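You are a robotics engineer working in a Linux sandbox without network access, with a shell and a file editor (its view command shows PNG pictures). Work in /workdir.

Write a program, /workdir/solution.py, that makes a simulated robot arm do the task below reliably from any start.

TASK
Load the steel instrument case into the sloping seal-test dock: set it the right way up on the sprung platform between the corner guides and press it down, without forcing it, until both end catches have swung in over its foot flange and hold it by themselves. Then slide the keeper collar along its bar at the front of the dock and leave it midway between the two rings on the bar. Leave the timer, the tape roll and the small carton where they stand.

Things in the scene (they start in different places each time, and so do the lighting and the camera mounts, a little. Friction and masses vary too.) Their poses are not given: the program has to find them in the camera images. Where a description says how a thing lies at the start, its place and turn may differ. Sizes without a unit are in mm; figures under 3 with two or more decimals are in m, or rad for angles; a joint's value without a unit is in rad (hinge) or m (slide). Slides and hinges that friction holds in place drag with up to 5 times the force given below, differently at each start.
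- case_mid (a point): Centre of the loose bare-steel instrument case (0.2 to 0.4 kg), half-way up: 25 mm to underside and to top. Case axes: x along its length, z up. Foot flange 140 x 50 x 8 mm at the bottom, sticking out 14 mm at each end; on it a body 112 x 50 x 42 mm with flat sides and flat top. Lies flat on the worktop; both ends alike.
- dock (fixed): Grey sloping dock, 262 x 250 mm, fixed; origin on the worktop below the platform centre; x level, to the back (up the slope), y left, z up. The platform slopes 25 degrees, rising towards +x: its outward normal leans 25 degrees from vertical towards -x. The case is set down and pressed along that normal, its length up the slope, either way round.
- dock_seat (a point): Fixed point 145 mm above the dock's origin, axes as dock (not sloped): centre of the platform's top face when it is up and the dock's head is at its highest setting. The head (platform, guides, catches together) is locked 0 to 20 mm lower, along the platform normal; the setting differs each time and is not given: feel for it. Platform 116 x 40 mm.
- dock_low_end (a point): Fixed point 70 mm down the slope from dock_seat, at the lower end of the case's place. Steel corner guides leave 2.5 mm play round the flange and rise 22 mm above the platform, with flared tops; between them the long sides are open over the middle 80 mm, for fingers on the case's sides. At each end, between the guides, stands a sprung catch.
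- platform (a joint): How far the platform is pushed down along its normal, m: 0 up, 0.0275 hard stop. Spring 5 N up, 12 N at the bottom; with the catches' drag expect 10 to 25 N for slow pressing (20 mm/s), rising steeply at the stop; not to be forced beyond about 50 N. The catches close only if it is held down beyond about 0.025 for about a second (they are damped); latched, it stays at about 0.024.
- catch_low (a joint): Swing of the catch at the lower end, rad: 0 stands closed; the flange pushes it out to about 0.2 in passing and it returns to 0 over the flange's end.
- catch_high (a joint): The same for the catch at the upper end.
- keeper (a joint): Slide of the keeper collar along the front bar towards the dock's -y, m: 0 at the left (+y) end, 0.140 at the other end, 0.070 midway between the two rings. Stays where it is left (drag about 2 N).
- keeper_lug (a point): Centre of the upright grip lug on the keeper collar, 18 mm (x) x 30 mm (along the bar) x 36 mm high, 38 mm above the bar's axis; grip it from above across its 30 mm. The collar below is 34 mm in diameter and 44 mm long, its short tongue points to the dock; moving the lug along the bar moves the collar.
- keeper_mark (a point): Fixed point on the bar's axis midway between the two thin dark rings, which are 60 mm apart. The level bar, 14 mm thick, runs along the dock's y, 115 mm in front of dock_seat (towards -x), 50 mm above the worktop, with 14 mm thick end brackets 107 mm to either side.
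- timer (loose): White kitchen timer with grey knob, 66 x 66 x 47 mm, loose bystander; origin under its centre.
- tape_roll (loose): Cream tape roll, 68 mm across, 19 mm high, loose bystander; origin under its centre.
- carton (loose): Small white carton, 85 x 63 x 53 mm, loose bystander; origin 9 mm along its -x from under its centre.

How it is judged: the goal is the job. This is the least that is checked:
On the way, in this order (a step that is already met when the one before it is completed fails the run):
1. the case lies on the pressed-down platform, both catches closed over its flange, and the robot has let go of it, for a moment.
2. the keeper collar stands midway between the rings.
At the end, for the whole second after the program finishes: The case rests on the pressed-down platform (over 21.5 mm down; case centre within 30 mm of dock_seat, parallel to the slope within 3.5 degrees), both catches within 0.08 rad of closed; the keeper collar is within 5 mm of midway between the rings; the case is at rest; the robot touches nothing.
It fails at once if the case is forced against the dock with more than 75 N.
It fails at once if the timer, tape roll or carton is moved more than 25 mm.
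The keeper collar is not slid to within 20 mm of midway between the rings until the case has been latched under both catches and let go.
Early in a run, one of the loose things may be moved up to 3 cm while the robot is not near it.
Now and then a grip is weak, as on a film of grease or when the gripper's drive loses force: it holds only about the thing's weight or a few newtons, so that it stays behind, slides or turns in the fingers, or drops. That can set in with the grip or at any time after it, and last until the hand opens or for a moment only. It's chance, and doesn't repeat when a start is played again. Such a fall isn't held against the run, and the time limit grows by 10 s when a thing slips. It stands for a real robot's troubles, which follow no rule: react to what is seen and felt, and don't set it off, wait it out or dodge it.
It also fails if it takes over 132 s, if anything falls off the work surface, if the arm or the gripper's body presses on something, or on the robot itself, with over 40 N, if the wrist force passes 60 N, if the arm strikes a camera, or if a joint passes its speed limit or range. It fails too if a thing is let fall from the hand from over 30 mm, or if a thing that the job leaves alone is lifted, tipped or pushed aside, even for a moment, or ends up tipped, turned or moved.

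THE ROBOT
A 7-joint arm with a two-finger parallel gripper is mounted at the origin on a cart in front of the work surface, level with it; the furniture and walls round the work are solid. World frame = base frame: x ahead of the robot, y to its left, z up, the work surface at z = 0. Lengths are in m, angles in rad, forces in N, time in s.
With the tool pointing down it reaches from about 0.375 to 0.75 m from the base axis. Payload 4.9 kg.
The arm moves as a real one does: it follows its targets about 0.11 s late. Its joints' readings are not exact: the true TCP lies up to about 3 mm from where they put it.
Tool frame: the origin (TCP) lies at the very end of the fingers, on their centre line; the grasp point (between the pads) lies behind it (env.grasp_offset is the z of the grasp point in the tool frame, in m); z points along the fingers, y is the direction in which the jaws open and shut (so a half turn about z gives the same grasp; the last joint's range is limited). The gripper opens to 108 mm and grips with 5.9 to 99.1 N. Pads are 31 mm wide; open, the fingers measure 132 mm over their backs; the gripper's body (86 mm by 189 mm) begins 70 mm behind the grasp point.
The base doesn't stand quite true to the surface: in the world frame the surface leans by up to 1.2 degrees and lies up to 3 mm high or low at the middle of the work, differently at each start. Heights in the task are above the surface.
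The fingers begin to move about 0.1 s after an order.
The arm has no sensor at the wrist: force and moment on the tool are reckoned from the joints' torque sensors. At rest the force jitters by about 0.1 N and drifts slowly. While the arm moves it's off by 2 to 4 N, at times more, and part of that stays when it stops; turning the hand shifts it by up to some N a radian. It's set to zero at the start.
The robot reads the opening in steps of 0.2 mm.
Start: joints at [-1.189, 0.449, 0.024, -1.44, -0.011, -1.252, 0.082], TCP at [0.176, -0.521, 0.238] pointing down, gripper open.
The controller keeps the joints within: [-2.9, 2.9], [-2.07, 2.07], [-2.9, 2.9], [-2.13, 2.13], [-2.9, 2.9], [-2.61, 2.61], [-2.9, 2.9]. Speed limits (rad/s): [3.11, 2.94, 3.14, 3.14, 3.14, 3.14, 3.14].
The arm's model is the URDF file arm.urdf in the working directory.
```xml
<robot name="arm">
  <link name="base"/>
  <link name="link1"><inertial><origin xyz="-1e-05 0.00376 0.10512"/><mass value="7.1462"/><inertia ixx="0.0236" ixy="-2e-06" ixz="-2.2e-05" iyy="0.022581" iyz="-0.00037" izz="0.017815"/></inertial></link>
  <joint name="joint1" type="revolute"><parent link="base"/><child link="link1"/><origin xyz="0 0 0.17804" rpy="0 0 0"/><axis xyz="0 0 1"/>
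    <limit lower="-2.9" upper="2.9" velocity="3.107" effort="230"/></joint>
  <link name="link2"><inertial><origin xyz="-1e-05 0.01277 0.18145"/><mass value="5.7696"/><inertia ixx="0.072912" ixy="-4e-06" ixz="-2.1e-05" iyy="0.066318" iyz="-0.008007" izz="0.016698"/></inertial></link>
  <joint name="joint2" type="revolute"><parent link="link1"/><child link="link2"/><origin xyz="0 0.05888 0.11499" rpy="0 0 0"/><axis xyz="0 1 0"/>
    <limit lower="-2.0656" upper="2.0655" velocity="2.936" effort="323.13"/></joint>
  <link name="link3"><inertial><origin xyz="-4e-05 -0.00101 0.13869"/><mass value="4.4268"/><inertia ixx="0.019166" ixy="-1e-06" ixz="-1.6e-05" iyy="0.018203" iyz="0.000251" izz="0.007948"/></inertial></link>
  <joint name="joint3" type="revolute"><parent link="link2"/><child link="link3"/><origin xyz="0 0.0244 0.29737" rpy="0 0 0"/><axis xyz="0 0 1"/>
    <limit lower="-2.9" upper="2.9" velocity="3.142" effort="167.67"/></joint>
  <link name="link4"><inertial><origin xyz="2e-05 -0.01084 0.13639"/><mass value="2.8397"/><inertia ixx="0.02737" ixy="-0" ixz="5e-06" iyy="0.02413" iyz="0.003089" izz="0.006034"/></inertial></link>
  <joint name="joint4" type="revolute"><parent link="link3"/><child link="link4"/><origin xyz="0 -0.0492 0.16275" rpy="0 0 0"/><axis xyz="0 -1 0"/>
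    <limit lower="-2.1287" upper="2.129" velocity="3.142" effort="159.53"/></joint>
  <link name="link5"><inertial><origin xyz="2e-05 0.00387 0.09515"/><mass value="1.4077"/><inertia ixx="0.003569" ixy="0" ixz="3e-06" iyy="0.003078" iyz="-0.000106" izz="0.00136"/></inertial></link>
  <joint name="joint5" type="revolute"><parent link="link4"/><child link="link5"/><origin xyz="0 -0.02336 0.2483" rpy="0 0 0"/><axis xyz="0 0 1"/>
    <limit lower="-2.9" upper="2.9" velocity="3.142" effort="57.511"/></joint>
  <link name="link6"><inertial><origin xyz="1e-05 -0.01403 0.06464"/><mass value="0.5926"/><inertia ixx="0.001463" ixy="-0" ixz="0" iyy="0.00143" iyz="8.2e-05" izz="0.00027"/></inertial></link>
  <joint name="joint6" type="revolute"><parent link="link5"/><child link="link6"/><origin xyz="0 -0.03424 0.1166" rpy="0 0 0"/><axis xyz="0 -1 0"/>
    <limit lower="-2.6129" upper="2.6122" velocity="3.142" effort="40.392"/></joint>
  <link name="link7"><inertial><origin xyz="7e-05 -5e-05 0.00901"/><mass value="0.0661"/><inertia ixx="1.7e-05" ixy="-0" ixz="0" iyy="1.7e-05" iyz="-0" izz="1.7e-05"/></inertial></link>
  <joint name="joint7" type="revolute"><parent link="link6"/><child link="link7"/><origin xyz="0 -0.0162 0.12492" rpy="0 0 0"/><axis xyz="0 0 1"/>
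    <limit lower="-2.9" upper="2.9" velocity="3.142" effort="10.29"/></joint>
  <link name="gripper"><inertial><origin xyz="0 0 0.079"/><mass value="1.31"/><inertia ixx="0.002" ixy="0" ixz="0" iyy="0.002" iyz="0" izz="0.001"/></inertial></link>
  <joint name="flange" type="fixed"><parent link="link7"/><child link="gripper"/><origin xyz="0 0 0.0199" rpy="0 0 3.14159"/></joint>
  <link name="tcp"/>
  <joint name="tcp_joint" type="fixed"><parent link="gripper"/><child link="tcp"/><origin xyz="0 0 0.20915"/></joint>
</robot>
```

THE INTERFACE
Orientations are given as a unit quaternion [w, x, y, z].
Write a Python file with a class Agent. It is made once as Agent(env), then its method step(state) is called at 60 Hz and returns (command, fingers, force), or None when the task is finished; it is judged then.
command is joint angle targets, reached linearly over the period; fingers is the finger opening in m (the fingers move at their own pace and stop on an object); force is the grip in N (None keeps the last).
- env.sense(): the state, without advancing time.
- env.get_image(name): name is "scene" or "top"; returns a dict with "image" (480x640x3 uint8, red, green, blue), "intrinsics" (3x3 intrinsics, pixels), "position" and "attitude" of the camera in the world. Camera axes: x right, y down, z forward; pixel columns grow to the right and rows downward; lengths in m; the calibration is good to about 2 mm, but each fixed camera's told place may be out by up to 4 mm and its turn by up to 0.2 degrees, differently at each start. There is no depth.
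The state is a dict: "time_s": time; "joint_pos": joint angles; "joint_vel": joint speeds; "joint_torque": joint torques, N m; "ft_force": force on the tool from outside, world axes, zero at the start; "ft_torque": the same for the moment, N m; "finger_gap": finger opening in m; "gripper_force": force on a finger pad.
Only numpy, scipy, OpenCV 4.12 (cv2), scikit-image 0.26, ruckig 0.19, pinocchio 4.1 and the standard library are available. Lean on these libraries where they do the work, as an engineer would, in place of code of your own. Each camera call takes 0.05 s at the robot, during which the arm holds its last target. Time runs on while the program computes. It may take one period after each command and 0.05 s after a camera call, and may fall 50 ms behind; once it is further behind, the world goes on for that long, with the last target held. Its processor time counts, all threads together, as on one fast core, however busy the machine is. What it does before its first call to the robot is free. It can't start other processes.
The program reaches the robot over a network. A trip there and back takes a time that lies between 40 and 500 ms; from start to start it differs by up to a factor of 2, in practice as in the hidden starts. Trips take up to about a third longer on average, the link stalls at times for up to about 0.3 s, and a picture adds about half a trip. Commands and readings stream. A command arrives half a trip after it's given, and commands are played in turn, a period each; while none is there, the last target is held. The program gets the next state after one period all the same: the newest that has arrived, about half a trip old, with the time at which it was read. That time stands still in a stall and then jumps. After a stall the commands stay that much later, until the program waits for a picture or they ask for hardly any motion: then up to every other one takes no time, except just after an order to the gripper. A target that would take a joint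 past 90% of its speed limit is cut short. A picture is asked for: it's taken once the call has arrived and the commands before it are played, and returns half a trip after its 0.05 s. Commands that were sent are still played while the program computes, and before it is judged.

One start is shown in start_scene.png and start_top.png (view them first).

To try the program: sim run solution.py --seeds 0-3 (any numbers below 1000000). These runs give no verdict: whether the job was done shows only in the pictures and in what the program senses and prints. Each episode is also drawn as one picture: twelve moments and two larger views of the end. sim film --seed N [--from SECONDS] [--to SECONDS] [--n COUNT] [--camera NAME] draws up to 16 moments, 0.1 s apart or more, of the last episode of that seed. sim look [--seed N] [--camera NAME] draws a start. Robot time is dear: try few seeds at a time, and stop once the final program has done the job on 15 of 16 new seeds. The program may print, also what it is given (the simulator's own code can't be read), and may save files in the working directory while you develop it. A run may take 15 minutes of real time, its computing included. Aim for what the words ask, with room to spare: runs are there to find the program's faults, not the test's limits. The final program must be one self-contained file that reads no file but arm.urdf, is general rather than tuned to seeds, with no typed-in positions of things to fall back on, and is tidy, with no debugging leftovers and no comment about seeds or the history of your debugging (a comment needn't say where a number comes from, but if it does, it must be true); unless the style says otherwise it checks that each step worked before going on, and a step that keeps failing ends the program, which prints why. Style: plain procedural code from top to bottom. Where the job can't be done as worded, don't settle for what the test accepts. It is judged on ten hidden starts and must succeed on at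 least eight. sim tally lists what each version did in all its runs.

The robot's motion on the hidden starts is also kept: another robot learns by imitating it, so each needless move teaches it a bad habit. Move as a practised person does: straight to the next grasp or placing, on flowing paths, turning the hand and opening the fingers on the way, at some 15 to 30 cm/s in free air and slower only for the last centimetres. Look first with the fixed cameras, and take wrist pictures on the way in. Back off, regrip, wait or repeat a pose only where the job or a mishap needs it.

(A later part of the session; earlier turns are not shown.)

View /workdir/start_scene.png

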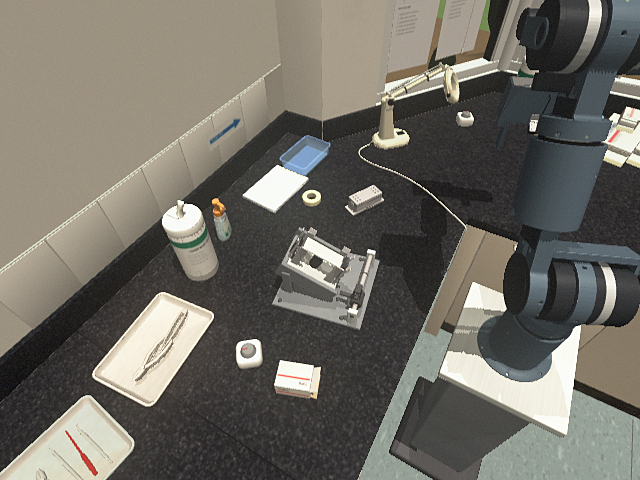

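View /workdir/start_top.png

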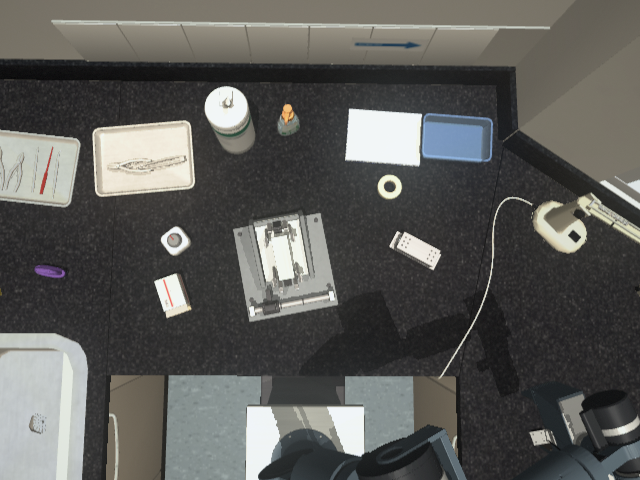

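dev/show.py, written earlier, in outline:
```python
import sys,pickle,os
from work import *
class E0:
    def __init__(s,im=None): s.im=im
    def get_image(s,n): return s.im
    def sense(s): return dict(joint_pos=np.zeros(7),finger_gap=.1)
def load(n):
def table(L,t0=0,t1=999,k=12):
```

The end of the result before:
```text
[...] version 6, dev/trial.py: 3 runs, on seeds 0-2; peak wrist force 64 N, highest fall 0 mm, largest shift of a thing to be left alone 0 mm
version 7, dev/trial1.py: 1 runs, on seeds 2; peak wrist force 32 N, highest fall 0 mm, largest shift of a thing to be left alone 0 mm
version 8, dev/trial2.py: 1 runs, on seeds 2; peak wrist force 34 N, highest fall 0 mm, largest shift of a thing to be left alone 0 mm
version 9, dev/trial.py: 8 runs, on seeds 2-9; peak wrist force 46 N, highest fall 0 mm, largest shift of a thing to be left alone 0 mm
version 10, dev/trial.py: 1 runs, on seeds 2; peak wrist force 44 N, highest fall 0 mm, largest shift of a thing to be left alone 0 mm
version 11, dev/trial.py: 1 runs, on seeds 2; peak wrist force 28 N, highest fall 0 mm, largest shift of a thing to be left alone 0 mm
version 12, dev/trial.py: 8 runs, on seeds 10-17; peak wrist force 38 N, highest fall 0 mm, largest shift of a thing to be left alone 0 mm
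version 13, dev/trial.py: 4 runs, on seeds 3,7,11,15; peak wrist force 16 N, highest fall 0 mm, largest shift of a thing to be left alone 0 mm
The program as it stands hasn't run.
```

```bash
cd /workdir && sed -n 328,515p dev/work.py; ls -t logs | head -24
```

View /workdir/start_scene.png

```text
    body = np.array([BODY_X + 0.003, CASE_Y + 0.001, CASE_Z - 0.001])
    return edges[~hidden_by(view, apply(case, edges[:, 0]), case, -body, body) | (edges[:, 0, 2] > 0)]


def fit_lying_case(view, rough, hidden=lambda points: np.zeros(len(points), bool)):
    """Slide and turn the case on the worktop to fit the picture; also gives the share of edges matched."""
    def placed(p):
        return rough @ pose((p[0], p[1], 0), p[2] * Z)

    edges = case_edges(view, rough)
    edges = edges[~hidden(apply(rough, edges[:, 0]))]
    p, matched = fit_edges(lambda p: [(view, apply(placed(p), edges))], np.zeros(3),
                           np.array([0.02, 0.02, 0.2]), (3, 2, 1.5))
    return placed(p), matched


def find_case_on_worktop(view, dock):
    """The pose of the case lying flat beside the dock, or None if it is not seen."""
    def allowed(points):
        x, y, _ = np.moveaxis(apply(np.linalg.inv(dock), points), -1, 0)
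        return within_reach(points) & ((np.abs(y) > 0.14) | (x < -0.155) | (x > 0.135))

    x, y, yaw = search_outline(view, rectangle(np.zeros(3), BODY_X, CASE_Y)[::2], dock[2, 3] + 2 * CASE_Z,
                               np.radians(np.arange(0, 180, 6)), allowed)
    local = between(dock, pose((x, y, 2 * CASE_Z), yaw * Z))
    rough = dock @ pose((*local[:2, 3], CASE_Z), np.arctan2(local[1, 0], local[0, 0]) * Z)
    # The search can take a flange end for a body end, so the fit also starts to either side.
    fits = [fit_lying_case(view, rough @ pose(shift * X)) for shift in (-0.013, 0, 0.013)]
    case, matched = max(fits, key=lambda fit: fit[1])
    vents = spots_at(view, spot_map(view), apply(case, VENTS)[None]).sum()
    print('case',np.round(case[:3,3]*1e3,1),round(matched,2),round(vents,1)) #DBG
    return case if matched > 0.65 and vents > 1.5 else None


def find_case_under_hand(view, before, hand):
    """The pose of the case that lay at `before` and may have been moved a little, or None."""
    def hidden(points):
        return np.any([hidden_by(view, points, hand, *box) for box in OPEN_HAND], axis=0)

    gy, gx = np.gradient(np.log(cv2.GaussianBlur(view.gray, (0, 0), 0.7) + 10))
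    gradient = np.dstack([gx, gy]) / (np.hypot(gx, gy) + 0.08)[..., None]
    spots = spot_map(view)
    edges = case_edges(view, before)[::2]
    shifts = grid(either_way(0.036, 0.003), either_way(0.036, 0.003), [0])
    world_shifts = (shifts @ before[:3, :3].T)[:, None]
    best = (-np.inf, None)
    for yaw in either_way(0.42, 0.06):
        turned = before @ pose(turn=yaw * Z)
        _, _, normal = edge_directions(view, apply(turned, edges))
        pixels = project(view, apply(turned, edges[:, 0]) + world_shifts).astype(np.float32)
        score = np.einsum("nmk,mk->n", cv2.remap(gradient, pixels, None, cv2.INTER_LINEAR), normal)
        score += spots_at(view, spots, apply(turned, VENTS) + world_shifts).sum(axis=1)
        if score.max() > best[0]:
            best = (score.max(), before @ pose(shifts[score.argmax()], yaw * Z))
    case, matched = fit_lying_case(view, best[1], hidden)
    d=between(before,case); print('under',np.round(d[:2,3]*1e3,1),round(np.degrees(d[1,0]),1),round(best[0],1),round(matched,2)) #DBG
    return case if matched > 0.55 and best[0] > 15 else None


def match_vents(views, maps, frame, holes, shifts, turns, doubt=0.0):
    """Of all the shifts and turns of `frame`, the pair that puts its `holes` on most spots, less
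    doubt[shift, turn]. Also tells whether that is enough, in every view, to believe it."""
    turned = apply(frame, (holes @ Rotation.from_rotvec(turns).as_matrix().transpose(0, 2, 1)).reshape(-1, 3))
    points = turned + (shifts @ frame[:3, :3].T)[:, None]
    seen = np.array([spots_at(view, spots, points).reshape(len(shifts), len(turns), -1).sum(axis=2)
                     for view, spots in zip(views, maps)])
    i, j = np.unravel_index((seen.sum(axis=0) - doubt).argmax(), seen.shape[1:])
    shift, turn, seen = shifts[i], turns[j], seen[:, i, j]
    print('   match',np.round(shift*1e3,1),np.round(np.degrees(turn),1),np.round(seen,1)) #DBG
    return shift, turn, seen.min() > 1.2 and seen.sum() > 4.2


def find_case_near(views, expected):
    """The pose of the case near where it is expected, in the hand or in the dock, or None.
    It may have slid along its length or its height, and turned about its width."""
    def match(shifts, pitches):
        doubt = 40 * np.linalg.norm(shifts, axis=1)[:, None] + np.minimum(25 * abs(pitches), 1.2 + abs(pitches))
        return match_vents(views, maps, expected, VENTS, shifts, np.outer(pitches, Y), doubt)

    maps = [spot_map(view) for view in views]
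    shift, turn, _ = match(grid(either_way(0.02, 0.002), either_way(0.01, 0.002), either_way(0.03, 0.0025)),
                           either_way(0.28, 0.07))
    shift, turn, sure = match(shift + grid(*[either_way(0.0025, 0.0005)] * 3), turn[1] + either_way(0.07, 0.0175))
    return expected @ pose(shift, turn) if sure else None


def find_fallen_case(top, scene):
    """The pose of the case wherever it leans with its top in sight of both cameras, or None."""
    views = [top, scene]
    maps = [spot_map(view) for view in views]
    group_centre = VENTS[6:].mean(axis=0)
    holes = VENTS - group_centre

    # One group of holes in the top picture gives a line of sight and a heading.
    xs, ys = np.arange(0.2, 0.8, 0.002), np.arange(-0.7, 0.7, 0.002)
    places = grid(xs, ys, [0.11]).reshape(len(xs), len(ys), 3)
    places = places[within_reach(places) & (spots_at(top, maps[0], places) > 0.25)]
    headings = np.outer(np.radians(np.arange(0, 360, 10)), Z)
    place, heading, _ = match_vents([top], maps[:1], np.eye(4), holes[6:] - holes[7], places, headings)
    frame = pose(place, heading) @ pose(-holes[7])
    sight = (top.p - frame[:3, 3]) / np.linalg.norm(top.p - frame[:3, 3])

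    # Both pictures together give how far along that line it is, and how the case leans.
    shifts = np.outer(np.arange(-0.08, 0.15, 0.002), sight @ frame[:3, :3])
    yaws = np.r_[either_way(0.2, 0.05), np.pi + either_way(0.2, 0.05)]
    turns = Rotation.from_euler("ZYX", grid(yaws, either_way(0.72, 0.06), either_way(0.5, 0.25))).as_rotvec()
    shift, turn, _ = match_vents(views, maps, frame, holes, shifts, turns)
    frame = frame @ pose(shift, turn)
    turns = grid(either_way(0.15, 0.05), either_way(0.04, 0.02), either_way(0.04, 0.02))
    shift, turn, sure = match_vents(views, maps, frame, holes, grid(*[either_way(0.002, 0.001)] * 3), turns)
    return frame @ pose(shift, turn) @ pose(-group_centre) if sure else None


# ---------------------------------------------------------------- moving the arm

def make_arm(env):
    model = pin.buildModelFromUrdf("arm.urdf")
    state = env.sense()
    arm = SimpleNamespace(env=env, model=model, data=model.createData(), tcp=model.getFrameId("tcp"),
                          state=state, q=np.array(state["joint_pos"]),
                          opening=state["finger_gap"], grip=CARRY_GRIP)
    arm.target = tool_pose(arm, arm.q)
    return arm


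def tool_pose(arm, q):
    pin.framesForwardKinematics(arm.model, arm.data, q)
    return arm.data.oMf[arm.tcp].homogeneous.copy()


def hand_pose(arm):
    """Where the tool was last read to be."""
    return tool_pose(arm, arm.state["joint_pos"])


def solve_joints(arm, target, q):
    """Joint angles near q that put the tool at target. The spare freedom swings the elbow
    sideways (joint 3) as the arm folds, which keeps joint 4 off its limit."""
    for _ in range(3):
        now = tool_pose(arm, q)
        fold = max(0.0, -q[3] - 1.7)
        error = np.r_[target[:3, 3] - now[:3, 3], pin.log3(target[:3, :3] @ now[:3, :3].T),
                      -q[2] - 6 * fold ** 2]
        jacobian = pin.computeFrameJacobian(arm.model, arm.data, q, arm.tcp, pin.LOCAL_WORLD_ALIGNED)
        q = q + np.linalg.solve(np.vstack([jacobian, [0, 0, 1, -12 * fold, 0, 0, 0]]), error)
    return q


def send(arm, target):
    """Command one period."""
    q = solve_joints(arm, target, arm.q)
    if np.any(np.abs(q) > arm.model.upperPositionLimit - 0.02):
        raise Failure("the way leads out of the joints' range")
    arm.q = arm.q + np.clip(q - arm.q, -2.2 * DT, 2.2 * DT)
    arm.target = target
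    yield arm.q, arm.opening, arm.grip


def hold(arm, seconds, until=lambda: False):
    """Stand still for at most this long; tells whether until() came true."""
    for _ in range(round(seconds / DT)):
        if until():
            return True
        yield arm.q, arm.opening, arm.grip
    return False


def move(arm, goal, via=(), speed=0.28, end_speed=0.0, alarm=lambda: False):
    """Move along a smooth curve that the `via` points draw towards them, turning the hand on
    the way. If alarm() comes true, brake to a stop and give False."""
    start = arm.target
    points = np.array([start[:3, 3], *via, goal[:3, 3]])
    degree = min(2, len(points) - 1)
    knots = np.r_[np.zeros(degree), np.linspace(0, 1, len(points) - degree + 1), np.ones(degree)]
    curve = BSpline(knots, points, degree)(np.linspace(0, 1, 600))
    along = np.r_[0, np.cumsum(np.linalg.norm(np.diff(curve, axis=0), axis=1) + 1e-9)]
    turn = pin.log3(start[:3, :3].T @ goal[:3, :3])
    length = max(along[-1], 0.2 * np.linalg.norm(turn))

    limits, timing = ruckig.InputParameter(1), ruckig.Trajectory(1)
    limits.target_position, limits.target_velocity = [length], [end_speed]
    limits.max_velocity, limits.max_acceleration, limits.max_jerk = [speed], [0.7], [4.0]
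    ruckig.Ruckig(1).calculate(limits, timing)

    t, pace = 0.0, 1.0
    while t < timing.duration and pace > 0:
        if pace < 1 or alarm():
            pace -= DT / 0.3
2df639.pkl
dccfa6.pkl
9e8b00.pkl
98601b.pkl
6c4884.pkl
062328.pkl
69c9a3.pkl
878742.pkl
e4948a.pkl
586eae.pkl
a94d45.pkl
c776b7.pkl
fba553.pkl
fa445c.pkl
feeedb.pkl
a1b2ed.pkl
578aa0.pkl
186321.pkl
4396b6.pkl
6960d0.pkl
072a9e.pkl
01becf.pkl
56031d.pkl
3d024f.pkl
```

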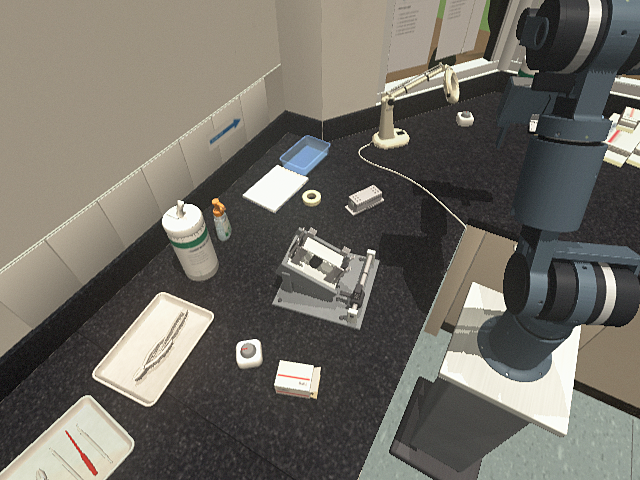

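```bash
cd /workdir && cat > dev/ls.py <<'E'
from show import *
import glob
for f in sorted(glob.glob('logs/*.pkl'),key=os.path.getmtime)[-24:]:
    n=f[5:-4]
    try: L=load(n)
    except Exception as e: print(n,e); continue
    d,p=L['info']['dock'],L['info']['plat']
    head=-between(platform_pose(d,0),p)[2,3]*1e3
    print(n,'head %.1f'%head,d[:3,3]*1e3,'yaw %.0f'%np.degrees(np.arctan2(d[1,0],d[0,0])),'T %.0f'%L['st'][-1]['time_s'])
E
python3 dev/ls.py
```

```text
3d024f head 0.8 [603.3  61.0   0.9] yaw -7 T 16
56031d head 0.8 [603.3  61.0   0.9] yaw -7 T 16
01becf head 1.2 [603.1  61.1   0.9] yaw -7 T 22
072a9e head 2.9 [598.3 109.1  -1.3] yaw 26 T 25
6960d0 head 9.7 [597.6  79.7   0.4] yaw -4 T 26
4396b6 head 0.0 [543.4 148.2  -0.7] yaw -22 T 28
186321 head 10.8 [619.7 143.4  -0.5] yaw -2 T 26
578aa0 head 5.8 [558.4  41.9   2.7] yaw -0 T 26
a1b2ed head 17.5 [650.1 108.1   1.4] yaw -20 T 25
feeedb head 12.5 [565.0  21.5  -1.9] yaw 10 T 23
fa445c head 1.2 [603.1  61.1   0.9] yaw -7 T 15
fba553 head 1.2 [603.1  61.1   0.9] yaw -7 T 20
c776b7 head 16.9 [625.8  86.0   1.7] yaw -22 T 24
a94d45 head 7.6 [553.5 165.0   2.5] yaw -8 T 25
586eae head 10.0 [522.1  63.4   0.1] yaw -23 T 33
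e4948a head 4.0 [577.2 -50.0   0.1] yaw 19 T 21
878742 head 1.0 [558.5 188.9  -1.6] yaw 6 T 43
69c9a3 head 2.4 [559.7 183.4  -0.6] yaw 25 T 22
062328 head 1.9 [543.0  -8.5   0.7] yaw -23 T 43
6c4884 head 17.3 [590.0 174.4  -1.6] yaw -17 T 92
98601b head 17.5 [650.1 108.1   1.4] yaw -20 T 19
9e8b00 head 2.9 [598.3 109.1  -1.3] yaw 26 T 20
dccfa6 head 10.0 [522.1  63.4   0.1] yaw -23 T 18
2df639 head 17.3 [590.0 174.4  -1.6] yaw -17 T 21
```

```bash
cd /workdir && for n in 878742 062328 69c9a3 4396b6; do echo == $n; python3 dev/show.py $n 9.5 17 10; done
```

```bash
cd /workdir && for n in fa445c fba553; do echo == $n; python3 dev/show.py $n 10 22 15; done
```

```text
== 878742
 420 10.08 [ 9.7 -0.5 64.9] [10.8 -0.5 66.1] F [-1.4 -1.2 -1.6] M [ 6.3  8.1 -1.2] gap 49.8 60
 430 10.25 [ 2.3 -0.8 54.7] [10.8 -0.4 66.1] F [-1.3 -1.1 -1.5] M [ 6.0  8.4 -1.2] gap 49.8 60
 440 10.44 [-3.1 -1.0 41.6] [10.5  0.1 65.8] F [-1.1 -0.6 -1.5] M [ 4.4  8.4 -0.9] gap 50.0 15
 450 10.60 [-3.5 -1.0 36.8] [ 6.6  0.0 60.5] F [-0.4  0.2 -1.0] M [ 3.0  9.3 -1.3] gap 50.0 15
 460 10.74 [-3.5 -1.0 33.5] [-1.0 -1.3 49.0] F [-2.9 -1.3 -1.2] M [6.4 6.3 0.7] gap 50.0 15
 470 10.93 [-3.5 -1.0 30.2] [-4.3 -0.4 38.4] F [-2.3 -1.5 -2.1] M [ 6.9  7.0 -0.3] gap 50.0 15
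 480 11.09 [-3.5 -1.0 26.8] [-3.5 -0.4 35.6] F [-1.9  0.5 -1.7] M [2.1 6.8 1.2] gap 50.0 15
 490 11.26 [-3.5 -1.0 23.5] [-3.4 -1.0 32.4] F [-2.4 -1.3 -2.2] M [5.1 6.4 0.5] gap 50.0 15
 500 11.36 [-3.5 -1.0 20.2] [-3.5 -1.2 30.3] F [-2.5 -0.6 -1.1] M [5.8 5.5 1.1] gap 50.0 15
 510 11.59 [-3.5 -1.0 16.8] [-3.7 -1.5 25.5] F [-1.3  1.0 -0.4] M [3.3 7.6 0.3] gap 50.0 15
 520 11.76 [-3.5 -1.0 13.5] [-3.8 -1.3 22.5] F [-2.1  0.3 -0.5] M [5.0 6.1 0.9] gap 50.0 15
 530 11.93 [-3.5 -1.0 10.2] [-3.6 -1.2 19.2] F [-1.7 -0.1 -0.9] M [2.7 7.3 0.6] gap 50.0 15
 540 12.10 [-3.5 -1.0  6.8] [-3.6 -1.2 15.8] F [-2.5 -1.4 -2.2] M [1.6 6.6 1.6] gap 50.0 15
 550 12.28 [-3.5 -1.0  3.5] [-3.5 -1.1 12.5] F [-3.5 -1.3  5.1] M [2.8 6.7 1.9] gap 50.0 15
 560 12.43 [-3.5 -1.0  0.2] [-4.2 -1.1  9.6] F [-8.4 -0.2 13.0] M [ 5.3 17.7  0.7] gap 50.0 15
 570 12.57 [-3.7 -1.0 -1.5] [-5.4 -1.3  6.7] F [-13.5   0.5  18.9] M [ 5.4 28.1  1.5] gap 50.0 15
 580 12.76 [-3.9 -1.0 -1.5] [-6.0 -1.3  3.0] F [-13.8   0.9  22.7] M [ 6.1 30.8  0.8] gap 50.0 15
 590 12.88 [-4.2 -1.0 -1.5] [-6.1 -1.3  0.7] F [-13.3   1.2  21.5] M [ 4.6 30.2  1.5] gap 50.0 15
 600 13.10 [-4.4 -1.0 -2.3] [-6.2 -1.3 -1.3] F [-12.0  -0.6  21.8] M [-0.3 26.5  1.9] gap 50.0 15
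 610 13.28 [-4.6 -1.0 -2.5] [-6.2 -1.3 -1.3] F [-13.0   0.7  21.4] M [ 2.2 28.3  2.9] gap 50.0 15
 620 13.43 [-4.8 -1.0 -2.6] [-6.2 -1.3 -1.4] F [-13.5   0.7  22.5] M [ 2.0 28.9  3.1] gap 50.0 15
 630 13.61 [-5.0 -1.0 -2.9] [-6.2 -1.3 -2.0] F [-12.8  -0.1  22.7] M [ 4.7 28.4  1.9] gap 50.0 15
 640 13.77 [-5.2 -1.0 -3.3] [-6.3 -1.2 -2.2] F [-13.3  -0.2  23.1] M [ 3.8 27.8  2.5] gap 50.0 15
 650 13.92 [-5.5 -1.0 -3.5] [-6.3 -1.2 -2.2] F [-12.3  -0.4  23.2] M [ 4.0 27.2  2.0] gap 50.0 15
 660 14.07 [-5.7 -1.0 -3.6] [-6.3 -1.3 -2.4] F [-11.9  -0.6  23.4] M [ 3.8 26.6  1.9] gap 50.0 15
 670 14.23 [-5.8 -1.0 -3.9] [-6.4 -1.2 -2.8] F [-11.5  -0.7  23.6] M [ 3.7 25.4  2.1] gap 50.0 15
 680 14.43 [-6.0 -1.0 -4.2] [-6.4 -1.2 -3.0] F [-10.6  -1.0  23.8] M [ 3.5 24.3  1.8] gap 50.0 15
 690 14.61 [-6.1 -1.0 -4.3] [-6.4 -1.2 -3.2] F [-10.5  -1.0  23.9] M [ 2.5 23.4  2.3] gap 50.0 15
 700 14.76 [-6.2 -1.0 -4.6] [-6.5 -1.2 -3.5] F [-9.7 -1.5 23.2] M [ 2.8 24.1  1.1] gap 50.0 15
 710 14.94 [-6.4 -1.0 -4.8] [-6.5 -1.2 -3.7] F [-9.2 -2.0 20.7] M [ 2.8 22.4  1.2] gap 50.0 15
 720 15.10 [-6.4 -1.0 -5.1] [-6.6 -1.2 -3.9] F [-8.8 -2.2 20.8] M [ 3.6 21.6  0.8] gap 50.0 15
 730 15.22 [-6.5 -1.0 -5.3] [-6.6 -1.1 -4.0] F [-9.7 -1.9 23.1] M [ 3.1 21.7  1.8] gap 50.0 15
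 740 15.36 [-6.7 -1.0 -5.4] [-6.6 -1.1 -4.2] F [-9.8 -2.1 23.3] M [ 3.2 21.5  1.9] gap 50.0 15
 750 15.59 [-6.8 -1.0 -5.6] [-6.7 -1.1 -4.5] F [-9.3 -1.1 23.6] M [ 1.5 21.6  2.3] gap 50.0 15
 760 15.78 [-6.9 -1.0 -5.8] [-6.7 -1.1 -4.6] F [-9.3 -1.0 24.4] M [ 1.2 20.3  3.0] gap 50.0 15
 770 15.94 [-7.0 -1.0 -5.9] [-6.7 -1.1 -4.7] F [-9.8 -1.3 24.1] M [ 1.3 18.8  3.9] gap 50.0 15
 780 16.10 [-7.1 -1.0 -6.1] [-6.8 -1.1 -5.0] F [-9.5 -1.3 23.8] M [ 2.5 18.1  3.6] gap 50.0 15
 790 16.25 [-7.2 -1.0 -6.3] [-6.8 -1.1 -5.1] F [-8.8 -1.6 24.4] M [ 2.4 19.0  2.5] gap 50.0 15
 800 16.43 [-7.2 -1.0 -6.4] [-6.9 -1.1 -5.3] F [-8.5 -1.6 24.2] M [ 2.9 19.3  2.4] gap 50.0 15
 810 16.59 [-7.3 -1.0 -6.6] [-6.9 -1.1 -5.5] F [-8.3 -1.6 23.8] M [ 1.6 19.1  2.4] gap 50.0 15
 820 16.77 [-7.4 -1.0 -6.8] [-6.9 -1.1 -5.6] F [-7.7 -1.5 24.0] M [ 2.4 19.6  1.8] gap 50.0 15
 830 16.94 [-7.4 -1.0 -7.0] [-7.0 -1.0 -5.8] F [-7.6 -1.6 23.7] M [ 2.9 19.5  1.7] gap 50.0 15
== 062328
 390 10.04 [ 9.3  0.0 65.1] [10.4  0.4 66.2] F [-1.3 -0.6 -2.0] M [0.2 8.7 0.4] gap 49.8 60
 400 10.23 [ 1.0 -2.3 55.9] [10.4  0.3 66.2] F [-1.2 -0.6 -1.9] M [-0.1  8.6  0.4] gap 49.8 60
 410 10.39 [-7.1 -4.6 42.5] [10.4  0.3 66.2] F [-1.1 -0.7 -1.9] M [-0.1  8.7  0.4] gap 49.8 60
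 420 10.57 [-8.5 -5.0 35.7] [10.1  0.5 65.9] F [ 0.2 -0.8 -1.7] M [ 0.7 10.3  2.5] gap 50.0 15
 430 10.70 [-8.5 -5.0 32.5] [ 6.6 -0.4 62.1] F [ 0.2 -0.5 -0.8] M [-0.0  9.9  2.0] gap 50.0 15
 440 10.87 [-8.5 -5.0 29.2] [-3.3 -3.9 49.9] F [-0.2 -1.8 -1.5] M [ 1.3 11.9  3.4] gap 50.0 15
 450 11.00 [-8.5 -5.0 25.8] [-8.4 -5.3 39.9] F [-0.7 -0.3 -1.8] M [-2.7 11.6  1.9] gap 50.0 15
 460 11.24 [-8.5 -5.0 22.5] [-8.5 -4.8 33.7] F [-1.1 -0.5 -0.5] M [-2.8  9.3  0.3] gap 50.0 15
 470 11.39 [-8.5 -5.0 19.2] [-8.2 -5.3 30.8] F [-1.4 -1.2 -1.9] M [0.8 8.1 0.1] gap 50.0 15
 480 11.54 [-8.5 -5.0 15.8] [-8.5 -5.4 27.6] F [-0.7 -0.1 -0.8] M [-3.1 10.2  1.0] gap 50.0 15
 490 11.75 [-8.5 -5.0 12.5] [-8.8 -5.3 23.2] F [ 0.5 -0.9 -1.1] M [-1.3 12.7  3.7] gap 50.0 15
 500 11.90 [-8.5 -5.0  9.2] [-8.7 -5.2 20.5] F [-0.5 -0.1 -0.9] M [-3.1 10.8  1.5] gap 50.0 15
 510 12.08 [-8.5 -5.0  5.8] [-8.5 -5.0 17.6] F [-0.6 -0.2  0.1] M [-4.2 10.5  0.9] gap 50.0 15
 520 12.26 [-8.5 -5.0  2.5] [-8.5 -5.0 14.0] F [-0.4 -0.4  0.2] M [-4.1 11.5  1.9] gap 50.0 15
 530 12.43 [-8.5 -5.0 -0.8] [-8.5 -5.0 10.7] F [-3.3 -0.6  5.6] M [-2.7  8.5 -1.6] gap 50.0 15
 540 12.52 [-8.5 -5.0 -4.2] [-8.5 -5.0  9.0] F [-3.0 -0.5  5.1] M [-2.0  9.0 -1.0] gap 50.0 15
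 550 12.76 [-8.5 -5.0 -6.8] [-9.9 -5.2  4.1] F [-9.4 -0.1 16.7] M [-1.9 26.4  1.3] gap 50.0 15
 560 12.90 [-8.7 -5.0 -6.8] [-10.5  -5.3   1.3] F [-10.4   0.0  18.7] M [ 0.4 29.0  1.3] gap 50.0 15
 570 13.08 [-8.8 -5.0 -6.8] [-10.9  -5.3  -2.4] F [-10.8   0.1  18.1] M [ 1.6 31.5  2.6] gap 50.0 15
 580 13.25 [-9.0 -5.0 -6.9] [-11.1  -5.4  -5.7] F [-11.7  -0.1  20.5] M [ 0.2 31.5  1.9] gap 50.0 15
 590 13.38 [-9.1 -5.0 -7.6] [-11.2  -5.4  -6.9] F [-10.2  -1.6  17.5] M [-0.5 29.5  2.7] gap 50.0 15
 600 13.58 [-9.3 -5.0 -8.1] [-11.2  -5.4  -6.9] F [-10.4  -2.5  17.2] M [-2.3 28.1  2.4] gap 50.0 15
 610 13.73 [-9.4 -5.0 -8.2] [-11.2  -5.4  -6.9] F [-10.9  -1.6  17.7] M [-0.7 28.5  2.5] gap 50.0 15
 620 13.89 [-9.6 -5.0 -8.4] [-11.2  -5.4  -7.3] F [-10.7  -2.6  20.3] M [-0.8 28.2  2.4] gap 50.0 15
 630 14.06 [-9.7 -5.0 -8.9] [-11.3  -5.3  -7.9] F [-10.7  -2.5  20.5] M [-2.5 25.7  1.1] gap 50.0 15
 640 14.24 [-9.9 -5.0 -9.2] [-11.3  -5.3  -8.1] F [-11.3  -1.8  21.3] M [-1.7 26.6  1.3] gap 50.0 15
 650 14.43 [-10.1  -5.0  -9.4] [-11.3  -5.3  -8.2] F [-11.2  -1.6  21.5] M [-2.6 26.6  1.4] gap 50.0 15
 660 14.58 [-10.2  -5.0  -9.6] [-11.4  -5.3  -8.6] F [-10.1  -2.3  20.5] M [-1.7 27.0  2.6] gap 50.0 15
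 670 14.72 [-10.3  -5.0 -10.0] [-11.4  -5.3  -8.9] F [-10.1  -0.6  20.9] M [-4.7 26.3  1.6] gap 50.0 15
 680 14.79 [-10.5  -5.0 -10.3] [-11.4  -5.3  -9.0] F [-10.3  -0.7  20.4] M [-4.2 25.4  1.1] gap 50.0 15
 690 15.04 [-10.6  -5.0 -10.5] [-11.5  -5.3  -9.2] F [-10.4  -0.8  21.2] M [-5.4 24.4  0.7] gap 50.0 15
 700 15.24 [-10.7  -5.0 -10.7] [-11.5  -5.3  -9.5] F [-10.0  -0.7  21.2] M [-6.7 25.0  1.1] gap 50.0 15
 710 15.40 [-10.9  -5.0 -11.0] [-11.6  -5.3  -9.9] F [-9.6 -1.1 20.8] M [-5.2 24.6  1.5] gap 50.0 15
 720 15.53 [-11.0  -5.0 -11.2] [-11.6  -5.2 -10.0] F [-9.8 -1.6 21.1] M [-4.9 23.3  1.0] gap 50.0 15
 730 15.73 [-11.1  -5.0 -11.4] [-11.6  -5.2 -10.2] F [-9.6 -2.0 21.4] M [-5.2 23.3  1.4] gap 50.0 15
 740 15.89 [-11.2  -5.0 -11.6] [-11.7  -5.2 -10.4] F [-9.3 -2.0 22.2] M [-6.0 23.3  1.7] gap 50.0 15
 750 16.04 [-11.3  -5.0 -11.8] [-11.7  -5.2 -10.7] F [-9.1 -2.6 22.6] M [-6.7 23.2  1.5] gap 50.0 15
 760 16.24 [-11.4  -5.0 -12.1] [-11.7  -5.2 -11.0] F [-8.9 -2.1 23.1] M [-7.2 22.6  1.7] gap 50.0 15
 770 16.43 [-11.5  -5.0 -12.3] [-11.8  -5.2 -11.2] F [-8.3 -1.9 23.2] M [-8.2 23.2  2.6] gap 50.0 15
 780 16.58 [-11.5  -5.0 -12.5] [-11.8  -5.1 -11.3] F [-8.1 -2.2 22.9] M [-7.9 22.8  2.4] gap 50.0 15
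 790 16.73 [-11.6  -5.0 -12.7] [-11.8  -5.1 -11.5] F [-7.4 -2.0 24.8] M [-7.9 24.0  3.7] gap 50.0 15
 800 16.92 [-11.6  -5.0 -12.7] [-11.8  -5.1 -11.7] F [-7.4 -1.8 30.2] M [-8.5 25.4  3.8] gap 50.0 15
== 69c9a3
 420 9.80 [10.2 -0.3 66.1] [10.4 -0.4 66.5] F [ 1.4  1.5 -1.4] M [2.0 3.4 1.3] gap 49.8 60
 430 10.02 [ 6.0 -0.3 59.7] [10.4 -0.3 66.4] F [ 1.7  1.2 -1.0] M [1.5 3.1 1.7] gap 49.8 60
 440 10.18 [-0.7 -0.5 45.5] [10.3 -0.3 66.3] F [ 1.6  1.1 -1.3] M [1.7 2.8 1.6] gap 50.0 15
 450 10.33 [-2.0 -0.5 37.6] [ 9.9  0.5 64.9] F [ 2.7  1.2 -0.8] M [1.6 0.9 2.4] gap 50.0 15
 460 10.50 [-2.0 -0.5 34.3] [ 3.6 -0.3 55.0] F [2.3 1.3 0.1] M [1.2 2.3 2.1] gap 50.0 15
 470 10.68 [-2.0 -0.5 31.0] [-2.6 -0.2 41.0] F [ 1.7  1.1 -1.1] M [0.5 3.1 2.2] gap 50.0 15
 480 10.83 [-2.0 -0.5 27.7] [-2.2  0.2 36.7] F [ 1.1  1.2 -0.3] M [0.8 5.3 1.0] gap 50.0 15
 490 11.03 [-2.0 -0.5 24.3] [-1.9 -0.3 33.6] F [ 0.8  2.1 -0.6] M [ 3.0  5.5 -0.2] gap 50.0 15
 500 11.18 [-2.0 -0.5 21.0] [-2.3 -0.8 30.5] F [ 2.2  0.8 -1.7] M [1.1 1.1 2.7] gap 50.0 15
 510 11.37 [-2.0 -0.5 17.7] [-2.5 -0.7 26.6] F [ 1.4  1.7 -1.7] M [3.0 2.9 0.9] gap 50.0 15
 520 11.52 [-2.0 -0.5 14.3] [-2.2 -0.6 23.6] F [ 1.2  1.2 -0.4] M [0.7 4.7 1.1] gap 50.0 15
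 530 11.67 [-2.0 -0.5 11.0] [-2.1 -0.5 20.6] F [ 0.7  0.9 -1.0] M [0.7 5.0 1.0] gap 50.0 15
 540 11.79 [-2.0 -0.5  7.7] [-2.0 -0.5 18.1] F [ 1.6  0.3 -1.6] M [-0.0  3.1  2.3] gap 50.0 15
 550 12.03 [-2.0 -0.5  4.3] [-2.1 -0.5 13.5] F [-0.2  2.5  4.8] M [3.5 5.9 0.7] gap 50.0 15
 560 12.14 [-2.0 -0.5  1.0] [-1.8 -0.6 11.4] F [0.4 2.1 5.9] M [3.6 4.4 0.8] gap 50.0 15
 570 12.31 [-2.0 -0.5 -2.3] [-1.7 -0.7  8.0] F [-0.2  1.7  6.8] M [3.2 5.1 0.2] gap 50.0 15
 580 12.52 [-2.0 -0.5 -5.7] [-1.7 -0.6  3.8] F [1.2 1.3 8.7] M [2.0 2.3 2.0] gap 50.0 15
 590 12.59 [-2.0 -0.5 -9.0] [-1.7 -0.6  2.3] F [0.6 1.6 9.1] M [3.1 3.0 1.4] gap 50.0 15
 600 12.82 [ -2.0  -0.5 -12.1] [-1.7 -0.6 -2.2] F [1.3 0.9 7.8] M [1.2 1.8 2.6] gap 50.0 15
 610 13.03 [ -2.0  -0.5 -13.3] [-1.6 -0.5 -5.3] F [0.1 1.5 8.1] M [3.2 3.8 1.1] gap 50.0 15
 620 13.19 [ -2.0  -0.5 -13.6] [-1.6 -0.5 -8.6] F [1.4 1.4 9.7] M [1.6 2.3 2.2] gap 50.0 15
 630 13.36 [ -2.0  -0.5 -13.6] [ -1.6  -0.5 -11.8] F [1.9 1.8 9.6] M [3.5 0.4 2.4] gap 50.0 15
 640 13.53 [ -2.0  -0.5 -14.0] [ -1.6  -0.5 -13.1] F [ 2.8  1.1 10.5] M [ 1.2 -0.6  4.1] gap 50.0 15
 650 13.65 [ -2.0  -0.5 -14.4] [ -1.6  -0.5 -13.3] F [ 1.4  1.1 17.4] M [1.2 2.2 4.3] gap 49.8 30
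 660 13.86 [ -2.0  -0.5 -14.6] [ -1.6  -0.5 -13.3] F [ 1.2  1.7 18.4] M [2.5 2.3 4.1] gap 49.8 30
 670 14.03 [ -2.0  -0.5 -14.6] [ -1.6  -0.5 -13.3] F [-0.7  3.0 29.2] M [5.1 7.0 4.7] gap 49.8 30
 680 14.20 [ -2.0  -0.5 -14.6] [ -1.5  -0.5 -13.4] F [-1.2  3.3 31.3] M [6.0 8.1 4.6] gap 49.8 30
 690 14.34 [ -2.0  -0.5 -14.6] [ -1.5  -0.6 -13.4] F [-1.3  3.4 32.1] M [6.1 8.2 4.5] gap 49.8 30
 700 14.50 [ -2.0  -0.5 -14.6] [ -1.5  -0.5 -13.4] F [-1.4  3.6 32.0] M [6.3 8.5 4.4] gap 49.8 30
 710 14.70 [ -2.0  -0.5 -14.6] [ -1.6  -0.6 -13.4] F [-1.3  3.5 32.1] M [6.3 8.5 4.3] gap 49.8 30
 720 14.85 [ -2.0  -0.5 -14.5] [ -1.4  -0.4 -14.7] F [3.1 0.4 2.3] M [-1.6  1.1  3.0] gap 62.5 0
 730 15.02 [-2.0 -0.5 -7.8] [ -1.6  -0.4 -14.9] F [3.7 0.6 2.1] M [-0.5 -0.5  3.0] gap 65.8 0
 740 15.18 [-2.0 -0.5 16.9] [ -1.7  -0.3 -14.9] F [3.5 0.7 2.1] M [-0.6  0.0  2.9] gap 66.0 0
 750 15.30 [-2.0 -0.5 54.6] [ -2.1  -0.2 -14.9] F [3.9 0.2 1.0] M [-0.6 -1.6  3.7] gap 66.0 0
 760 15.51 [-2.0 -0.5 87.8] [-3.2 -0.5 -3.0] F [ 2.4  1.1 -2.9] M [ 4.8 -1.9  1.3] gap 66.0 0
 770 15.70 [ -2.0  -0.5 103.3] [-2.3 -0.5 33.2] F [ 2.8  1.8 -2.6] M [ 6.6 -3.1  1.2] gap 66.0 0
 780 15.85 [ -2.0  -0.5 105.0] [-1.5 -0.6 67.9] F [ 1.7  1.0 -1.1] M [ 5.0 -1.1  1.1] gap 66.0 0
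== 4396b6
 410 10.73 [ 9.8  0.2 65.4] [10.3  0.4 66.2] F [-1.2 -1.7 -2.4] M [-5.7  8.2  2.4] gap 49.8 60
 420 10.94 [ 4.0 -1.2 55.7] [10.3  0.3 66.2] F [-1.3 -1.8 -2.5] M [-5.4  8.2  2.3] gap 49.8 60
 430 11.14 [-1.0 -2.4 41.9] [10.3  0.3 66.2] F [-1.3 -1.6 -2.4] M [-5.5  8.2  2.3] gap 49.8 60
 440 11.26 [-1.5 -2.5 36.7] [10.3  0.5 66.2] F [-1.2 -2.1 -2.2] M [-6.1  8.5  2.7] gap 49.8 60
 450 11.47 [-1.5 -2.5 33.3] [ 6.5 -0.4 59.0] F [-1.2 -1.3  0.1] M [-1.8 10.7  2.3] gap 49.8 60
 460 11.62 [-1.5 -2.5 30.0] [ 0.1 -2.6 45.9] F [-1.7 -1.4 -1.0] M [-1.4 11.2  2.3] gap 49.8 60
 470 11.77 [-1.5 -2.5 26.7] [-2.3 -2.7 37.5] F [-3.7 -2.9 -1.6] M [-7.0 17.0  7.6] gap 50.0 20
 480 11.97 [-1.5 -2.5 23.3] [-1.5 -1.8 34.9] F [-2.4 -1.5 -0.2] M [-1.3 14.2  3.9] gap 50.0 20
 490 12.09 [-1.5 -2.5 20.0] [-1.3 -2.3 32.3] F [-2.3 -1.4 -1.4] M [-2.8 12.7  3.7] gap 50.0 20
 500 12.28 [-1.5 -2.5 16.7] [-1.5 -2.4 28.2] F [-2.5 -2.7 -1.2] M [-6.3 13.6  5.6] gap 50.0 20
 510 12.47 [-1.5 -2.5 13.3] [-1.5 -2.6 24.7] F [-2.3 -0.9 -2.0] M [-2.1 12.3  3.4] gap 50.0 20
 520 12.63 [-1.5 -2.5 11.2] [-1.4 -2.3 22.8] F [-2.3 -2.3  0.3] M [-3.2 14.5  5.0] gap 50.0 20
 530 12.77 [-1.5 -2.5  9.2] [-1.5 -2.5 20.0] F [-3.1 -1.5 -0.3] M [-1.1 16.4  5.2] gap 50.0 20
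 540 12.97 [-1.5 -2.5  7.2] [-1.5 -2.5 15.9] F [-1.8 -1.1 -1.3] M [-1.9 11.1  2.4] gap 50.0 20
 550 13.14 [-1.5 -2.5  5.2] [-1.3 -2.5 12.8] F [-2.6 -2.7  3.0] M [-7.7 13.7  5.8] gap 50.0 20
 560 13.29 [-1.5 -2.5  3.2] [-1.2 -2.4 11.1] F [-1.1 -2.7  3.9] M [-7.3  9.3  4.1] gap 50.0 20
 570 13.47 [-1.5 -2.5  1.2] [-1.3 -2.3  8.8] F [-1.3 -2.1  4.0] M [-6.2 10.4  4.8] gap 50.0 20
 580 13.64 [-1.5 -2.5 -0.8] [-1.4 -2.3  6.7] F [-0.7 -1.8  4.2] M [-4.5  8.8  3.7] gap 50.0 20
 590 13.80 [-1.5 -2.5 -2.8] [-1.4 -2.3  4.8] F [-0.8 -0.5  3.7] M [-1.9  8.4  2.5] gap 50.0 20
 600 13.97 [-1.5 -2.5 -4.8] [-1.5 -2.3  2.7] F [-1.1 -1.4  6.3] M [-1.2 11.2  3.7] gap 50.0 20
 610 14.13 [-1.5 -2.5 -6.8] [-1.5 -2.3  0.9] F [-1.8 -0.9  6.4] M [-0.7 12.5  4.3] gap 50.0 20
 620 14.29 [-1.5 -2.5 -8.8] [-1.5 -2.3 -1.1] F [-1.6 -0.7  5.9] M [-1.9 10.4  3.5] gap 50.0 20
 630 14.47 [ -1.5  -2.5 -10.8] [-1.5 -2.3 -3.2] F [-2.2 -1.3  7.3] M [-3.1 12.8  5.2] gap 50.0 20
 640 14.63 [ -1.5  -2.5 -12.3] [-1.5 -2.3 -5.1] F [-2.4 -0.6  8.2] M [-1.2 13.6  4.7] gap 50.0 20
 650 14.81 [ -1.5  -2.5 -12.6] [-1.5 -2.3 -7.2] F [-2.3 -1.7 10.4] M [-2.2 14.4  5.1] gap 50.0 20
 660 14.97 [ -1.5  -2.5 -13.0] [-1.5 -2.3 -9.0] F [-2.3 -1.1 10.3] M [ 0.3 15.7  4.9] gap 50.0 20
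 670 15.12 [ -1.5  -2.5 -13.3] [ -1.5  -2.3 -10.9] F [-2.8 -1.4  8.2] M [-2.6 15.0  6.5] gap 50.0 20
 680 15.25 [ -1.5  -2.5 -13.6] [ -1.5  -2.3 -12.2] F [-2.6 -0.6  8.8] M [ 0.7 15.4  5.9] gap 50.0 20
 690 15.47 [ -1.5  -2.5 -14.0] [ -1.5  -2.3 -12.7] F [-3.0 -0.6  8.4] M [-0.7 15.7  5.9] gap 50.0 20
 700 15.56 [ -1.5  -2.5 -14.3] [ -1.5  -2.3 -13.0] F [-2.3 -0.7  8.3] M [-1.6 13.3  5.3] gap 50.0 20
 710 15.80 [ -1.5  -2.5 -14.6] [ -1.5  -2.3 -13.4] F [-2.4 -0.4  8.1] M [-0.8 13.6  5.1] gap 50.0 20
 720 15.97 [ -1.5  -2.5 -15.0] [ -1.5  -2.3 -13.7] F [-2.4 -0.7  8.4] M [-0.4 14.4  5.2] gap 50.0 20
 730 16.12 [ -1.5  -2.5 -15.3] [ -1.5  -2.3 -14.1] F [-2.6 -0.6  8.7] M [-0.6 14.6  5.6] gap 50.0 20
 740 16.29 [ -1.5  -2.5 -15.6] [ -1.5  -2.3 -14.5] F [-2.3 -0.7  8.1] M [-2.2 13.0  5.0] gap 50.0 20
 750 16.45 [ -1.5  -2.5 -16.0] [ -1.5  -2.3 -14.7] F [-1.7 -1.0  7.9] M [-3.4 10.8  4.4] gap 50.0 20
 760 16.62 [ -1.5  -2.5 -16.3] [ -1.5  -2.3 -15.0] F [-1.7 -0.5  8.1] M [-1.8 10.4  3.5] gap 50.0 20
 770 16.81 [ -1.5  -2.5 -16.6] [ -1.5  -2.3 -15.5] F [-1.5 -1.5  9.3] M [-2.6 12.0  4.9] gap 50.0 20
 780 16.98 [ -1.5  -2.5 -17.0] [ -1.5  -2.3 -15.8] F [-1.8 -1.2  9.7] M [-1.2 12.7  4.5] gap 50.0 20
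```

```text
== fa445c
 450 10.13 [ 0.5 -6.0 28.3] [ 1.4 -5.8 40.7] F [-0.8  0.0 -2.0] M [-1.7  8.9  0.6] gap 49.8 60
 465 10.33 [ 0.1 -6.0 23.3] [ 0.4 -5.4 33.4] F [-1.3  0.5 -1.5] M [-1.1  8.2 -0.0] gap 49.7 95
 480 10.60 [-0.3 -6.0 18.4] [ 0.7 -5.8 28.8] F [-1.6 -0.1 -0.9] M [-1.3  8.2 -0.3] gap 49.7 95
 495 10.88 [-0.8 -6.0 13.5] [ 0.1 -6.0 23.0] F [-2.1 -0.3 -1.4] M [-1.0  7.9 -0.5] gap 49.7 95
 510 11.08 [-1.0 -6.0  9.9] [-0.2 -6.0 19.1] F [-0.6  0.5 -0.9] M [-1.7  8.6  0.5] gap 49.7 95
 525 11.36 [-1.0 -6.0  8.4] [-0.7 -6.0 13.6] F [-1.0  0.1  0.0] M [-2.1  7.2 -0.2] gap 49.7 95
 540 11.57 [-1.0 -6.0  6.9] [-0.7 -5.9 10.4] F [-1.4  0.5  3.6] M [-0.3  4.3 -0.5] gap 49.7 95
 555 11.88 [-1.0 -6.0  5.5] [-0.7 -6.2  8.5] F [0.5 1.3 4.6] M [1.2 3.7 0.7] gap 49.7 95
 570 12.06 [-1.0 -6.0  4.0] [-0.9 -6.4  7.4] F [0.6 0.4 5.4] M [0.1 3.6 0.7] gap 49.7 95
 585 12.38 [-1.0 -6.0  2.5] [-1.3 -6.3  5.3] F [-0.3  0.1  7.2] M [-1.5  4.6  0.3] gap 49.7 95
 600 12.62 [-0.0 -6.0  2.5] [-1.4 -6.3  4.1] F [-3.1 -0.2 13.7] M [-1.4  6.8  0.6] gap 49.7 95
 615 12.87 [ 1.0 -6.0  2.5] [-1.4 -6.3  3.1] F [-5.7 -0.6 22.1] M [-2.0 10.4  1.5] gap 49.7 95
 630 13.12 [ 2.0 -6.0  2.5] [-1.4 -6.2  2.8] F [-9.3 -0.4 25.0] M [-1.5 16.7  2.4] gap 49.7 95
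 645 13.34 [ 3.0 -6.0  2.5] [-1.4 -6.2  2.6] F [-11.7   0.1  26.0] M [-0.4 20.7  2.0] gap 49.7 95
 660 13.61 [ 4.0 -6.0  2.5] [-1.4 -6.2  2.4] F [-15.2   0.8  27.8] M [ 0.8 26.1  1.6] gap 49.7 95
 675 13.88 [ 5.0 -6.0  2.5] [-1.4 -6.3  2.1] F [-17.7   1.8  30.8] M [ 3.2 32.0  2.2] gap 49.7 95
 690 14.05 [ 5.9 -6.0  2.5] [-1.4 -6.3  2.0] F [-20.0   2.4  32.8] M [ 4.5 35.5  2.0] gap 49.7 95
 705 15.32 [ 6.0 -6.0  2.5] [-1.3 -6.3  1.6] F [-25.4   4.3  34.1] M [ 7.0 47.2  1.9] gap 49.7 95
== fba553
 450 10.12 [ 0.5 -6.0 28.3] [ 1.6 -5.7 40.8] F [-0.8  0.2 -2.7] M [-1.0  8.6  0.4] gap 49.8 60
 465 10.32 [ 0.1 -6.0 23.3] [ 0.4 -5.4 33.4] F [-1.2  0.3 -1.7] M [-1.0  8.3  0.2] gap 49.7 95
 480 10.58 [-0.3 -6.0 18.4] [ 0.7 -5.8 28.8] F [-1.3 -0.0 -1.1] M [-1.4  8.3 -0.3] gap 49.7 95
 495 10.87 [-0.8 -6.0 13.5] [ 0.1 -6.0 23.0] F [-1.9  0.2 -1.2] M [-1.4  8.0 -0.4] gap 49.7 95
 510 11.08 [-1.0 -6.0  9.9] [-0.3 -6.0 18.7] F [-0.6  0.5 -0.8] M [-1.6  8.4  0.5] gap 49.7 95
 525 11.34 [-1.0 -6.0  8.4] [-0.7 -6.0 13.6] F [-0.5 -0.2 -0.0] M [-1.6  7.1  0.3] gap 49.7 95
 540 11.55 [-1.0 -6.0  7.0] [-0.7 -6.0 10.4] F [-1.0  0.2  3.9] M [-0.3  4.5 -0.1] gap 49.7 95
 555 11.87 [-1.0 -6.0  5.5] [-0.7 -6.2  8.6] F [0.5 1.6 4.7] M [1.0 3.8 0.7] gap 49.7 95
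 570 12.04 [-0.7 -6.0  5.0] [-0.9 -6.4  7.4] F [0.9 0.6 5.5] M [-0.1  3.8  0.9] gap 49.7 95
 585 12.37 [-0.4 -6.0  5.0] [-1.2 -6.3  5.4] F [0.2 0.4 6.6] M [-1.6  4.3  0.5] gap 49.7 95
 600 12.62 [-0.0 -6.0  5.1] [-1.2 -6.3  4.9] F [-2.6 -1.0  8.8] M [-3.4  8.1  0.7] gap 49.7 95
 615 12.83 [ 0.4 -6.0  5.2] [-1.2 -6.2  4.8] F [-3.5 -1.1 10.0] M [-3.1  9.5  0.7] gap 49.7 95
 630 13.11 [ 0.8 -6.0  5.3] [-1.2 -6.2  4.7] F [-4.3 -1.0 10.4] M [-2.3 11.5  0.7] gap 49.7 95
 645 13.32 [ 1.1 -6.0  5.4] [-1.2 -6.3  4.6] F [-5.3 -0.8 11.4] M [-2.1 12.8  0.4] gap 49.7 95
 660 13.61 [ 1.5 -6.0  5.6] [-1.2 -6.3  4.6] F [-6.5 -0.5 12.0] M [-1.4 14.3  0.2] gap 49.7 95
 675 13.87 [ 1.9 -6.0  5.8] [-1.2 -6.2  4.5] F [-6.8 -0.1 12.1] M [-0.4 15.7  0.4] gap 49.7 95
 690 14.03 [ 2.3 -6.0  5.9] [-1.2 -6.2  4.5] F [-7.4 -0.1 10.7] M [-0.1 16.4  0.3] gap 49.7 95
 705 14.31 [ 2.6 -6.0  6.1] [-1.2 -6.3  4.6] F [-7.9  0.6 10.3] M [ 0.3 18.5  0.7] gap 49.7 95
 720 14.61 [ 3.0 -6.0  6.2] [-1.1 -6.3  4.7] F [-8.6  1.1 10.3] M [ 0.6 20.8  0.8] gap 49.7 95
 735 14.82 [ 3.4 -6.0  6.3] [-1.1 -6.3  4.7] F [-9.5  0.9 10.0] M [ 1.2 22.0  0.6] gap 49.7 95
 750 15.12 [ 3.8 -6.0  6.4] [-1.0 -6.3  4.8] F [-10.9   1.6  10.2] M [ 1.2 23.9  0.3] gap 49.7 95
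 765 15.37 [ 4.1 -6.0  6.5] [-0.9 -6.3  4.9] F [-11.4   1.9  10.3] M [ 1.5 25.8  0.5] gap 49.7 95
 780 15.61 [ 4.5 -6.0  6.7] [-0.8 -6.3  4.9] F [-12.0   2.3  10.8] M [ 1.5 27.0  0.6] gap 49.7 95
 795 15.85 [ 4.9 -6.0  6.8] [-0.8 -6.3  5.0] F [-13.2   2.5  10.8] M [ 1.8 28.8  0.5] gap 49.7 95
 810 16.12 [ 5.2 -6.0  7.0] [-0.7 -6.3  5.0] F [-13.7   2.7  11.1] M [ 1.7 30.7  0.4] gap 49.7 95
 825 16.36 [ 5.6 -6.0  7.1] [-0.6 -6.4  5.1] F [-14.2   2.8  10.4] M [ 2.3 32.1  0.9] gap 49.7 95
 840 16.58 [ 6.0 -6.0  7.2] [-0.5 -6.4  5.2] F [-14.7   2.9  10.0] M [ 2.6 33.7  1.0] gap 49.7 95
 855 16.79 [ 6.4 -6.0  7.3] [-0.5 -6.4  5.2] F [-15.4   2.6   9.6] M [ 3.4 35.1  0.8] gap 49.7 95
 870 17.12 [ 6.7 -6.0  7.4] [-0.4 -6.4  5.3] F [-16.2   2.7   9.5] M [ 4.1 36.5  0.9] gap 49.7 95
 885 17.28 [ 7.1 -6.0  7.5] [-0.3 -6.4  5.3] F [-17.2   2.5   9.4] M [ 4.5 38.3  0.8] gap 49.7 95
 900 17.61 [ 7.5 -6.0  7.6] [-0.2 -6.4  5.4] F [-18.3   2.7   9.5] M [ 5.4 40.4  0.8] gap 49.7 95
 915 17.84 [ 7.9 -6.0  7.7] [-0.1 -6.4  5.5] F [-19.1   2.8  10.3] M [ 5.8 42.0  0.8] gap 49.7 95
 930 18.12 [ 8.3 -6.0  7.9] [-0.0 -6.5  5.5] F [-19.8   3.0  10.4] M [ 5.7 43.8  0.9] gap 49.7 95
 945 18.28 [ 8.6 -6.0  8.0] [ 0.0 -6.5  5.6] F [-20.0   3.4  10.9] M [ 5.4 45.3  1.4] gap 49.7 95
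 960 18.54 [ 9.0 -6.0  8.1] [ 0.1 -6.5  5.6] F [-21.1   3.6  10.9] M [ 6.0 47.0  1.0] gap 49.7 95
 975 18.88 [ 9.4 -6.0  8.3] [ 0.2 -6.5  5.7] F [-21.9   3.9  10.9] M [ 5.9 49.3  1.1] gap 49.7 95
 990 18.97 [ 9.7 -6.0  8.4] [ 0.3 -6.6  5.8] F [-22.4   4.3  11.4] M [ 5.8 49.6  0.9] gap 49.7 95
1005 19.30 [10.1 -6.0  8.6] [ 0.3 -6.6  5.9] F [-23.1   4.4  11.0] M [ 6.1 51.1  1.0] gap 49.7 95
1020 19.57 [10.5 -6.0  8.7] [ 0.5 -6.7  6.0] F [-24.6   4.3  11.5] M [ 6.3 53.1  0.4] gap 49.7 95
1035 19.87 [10.9 -6.0  8.9] [ 0.6 -6.7  6.1] F [-25.3   4.2  11.1] M [ 6.5 54.6  0.6] gap 49.7 95
```

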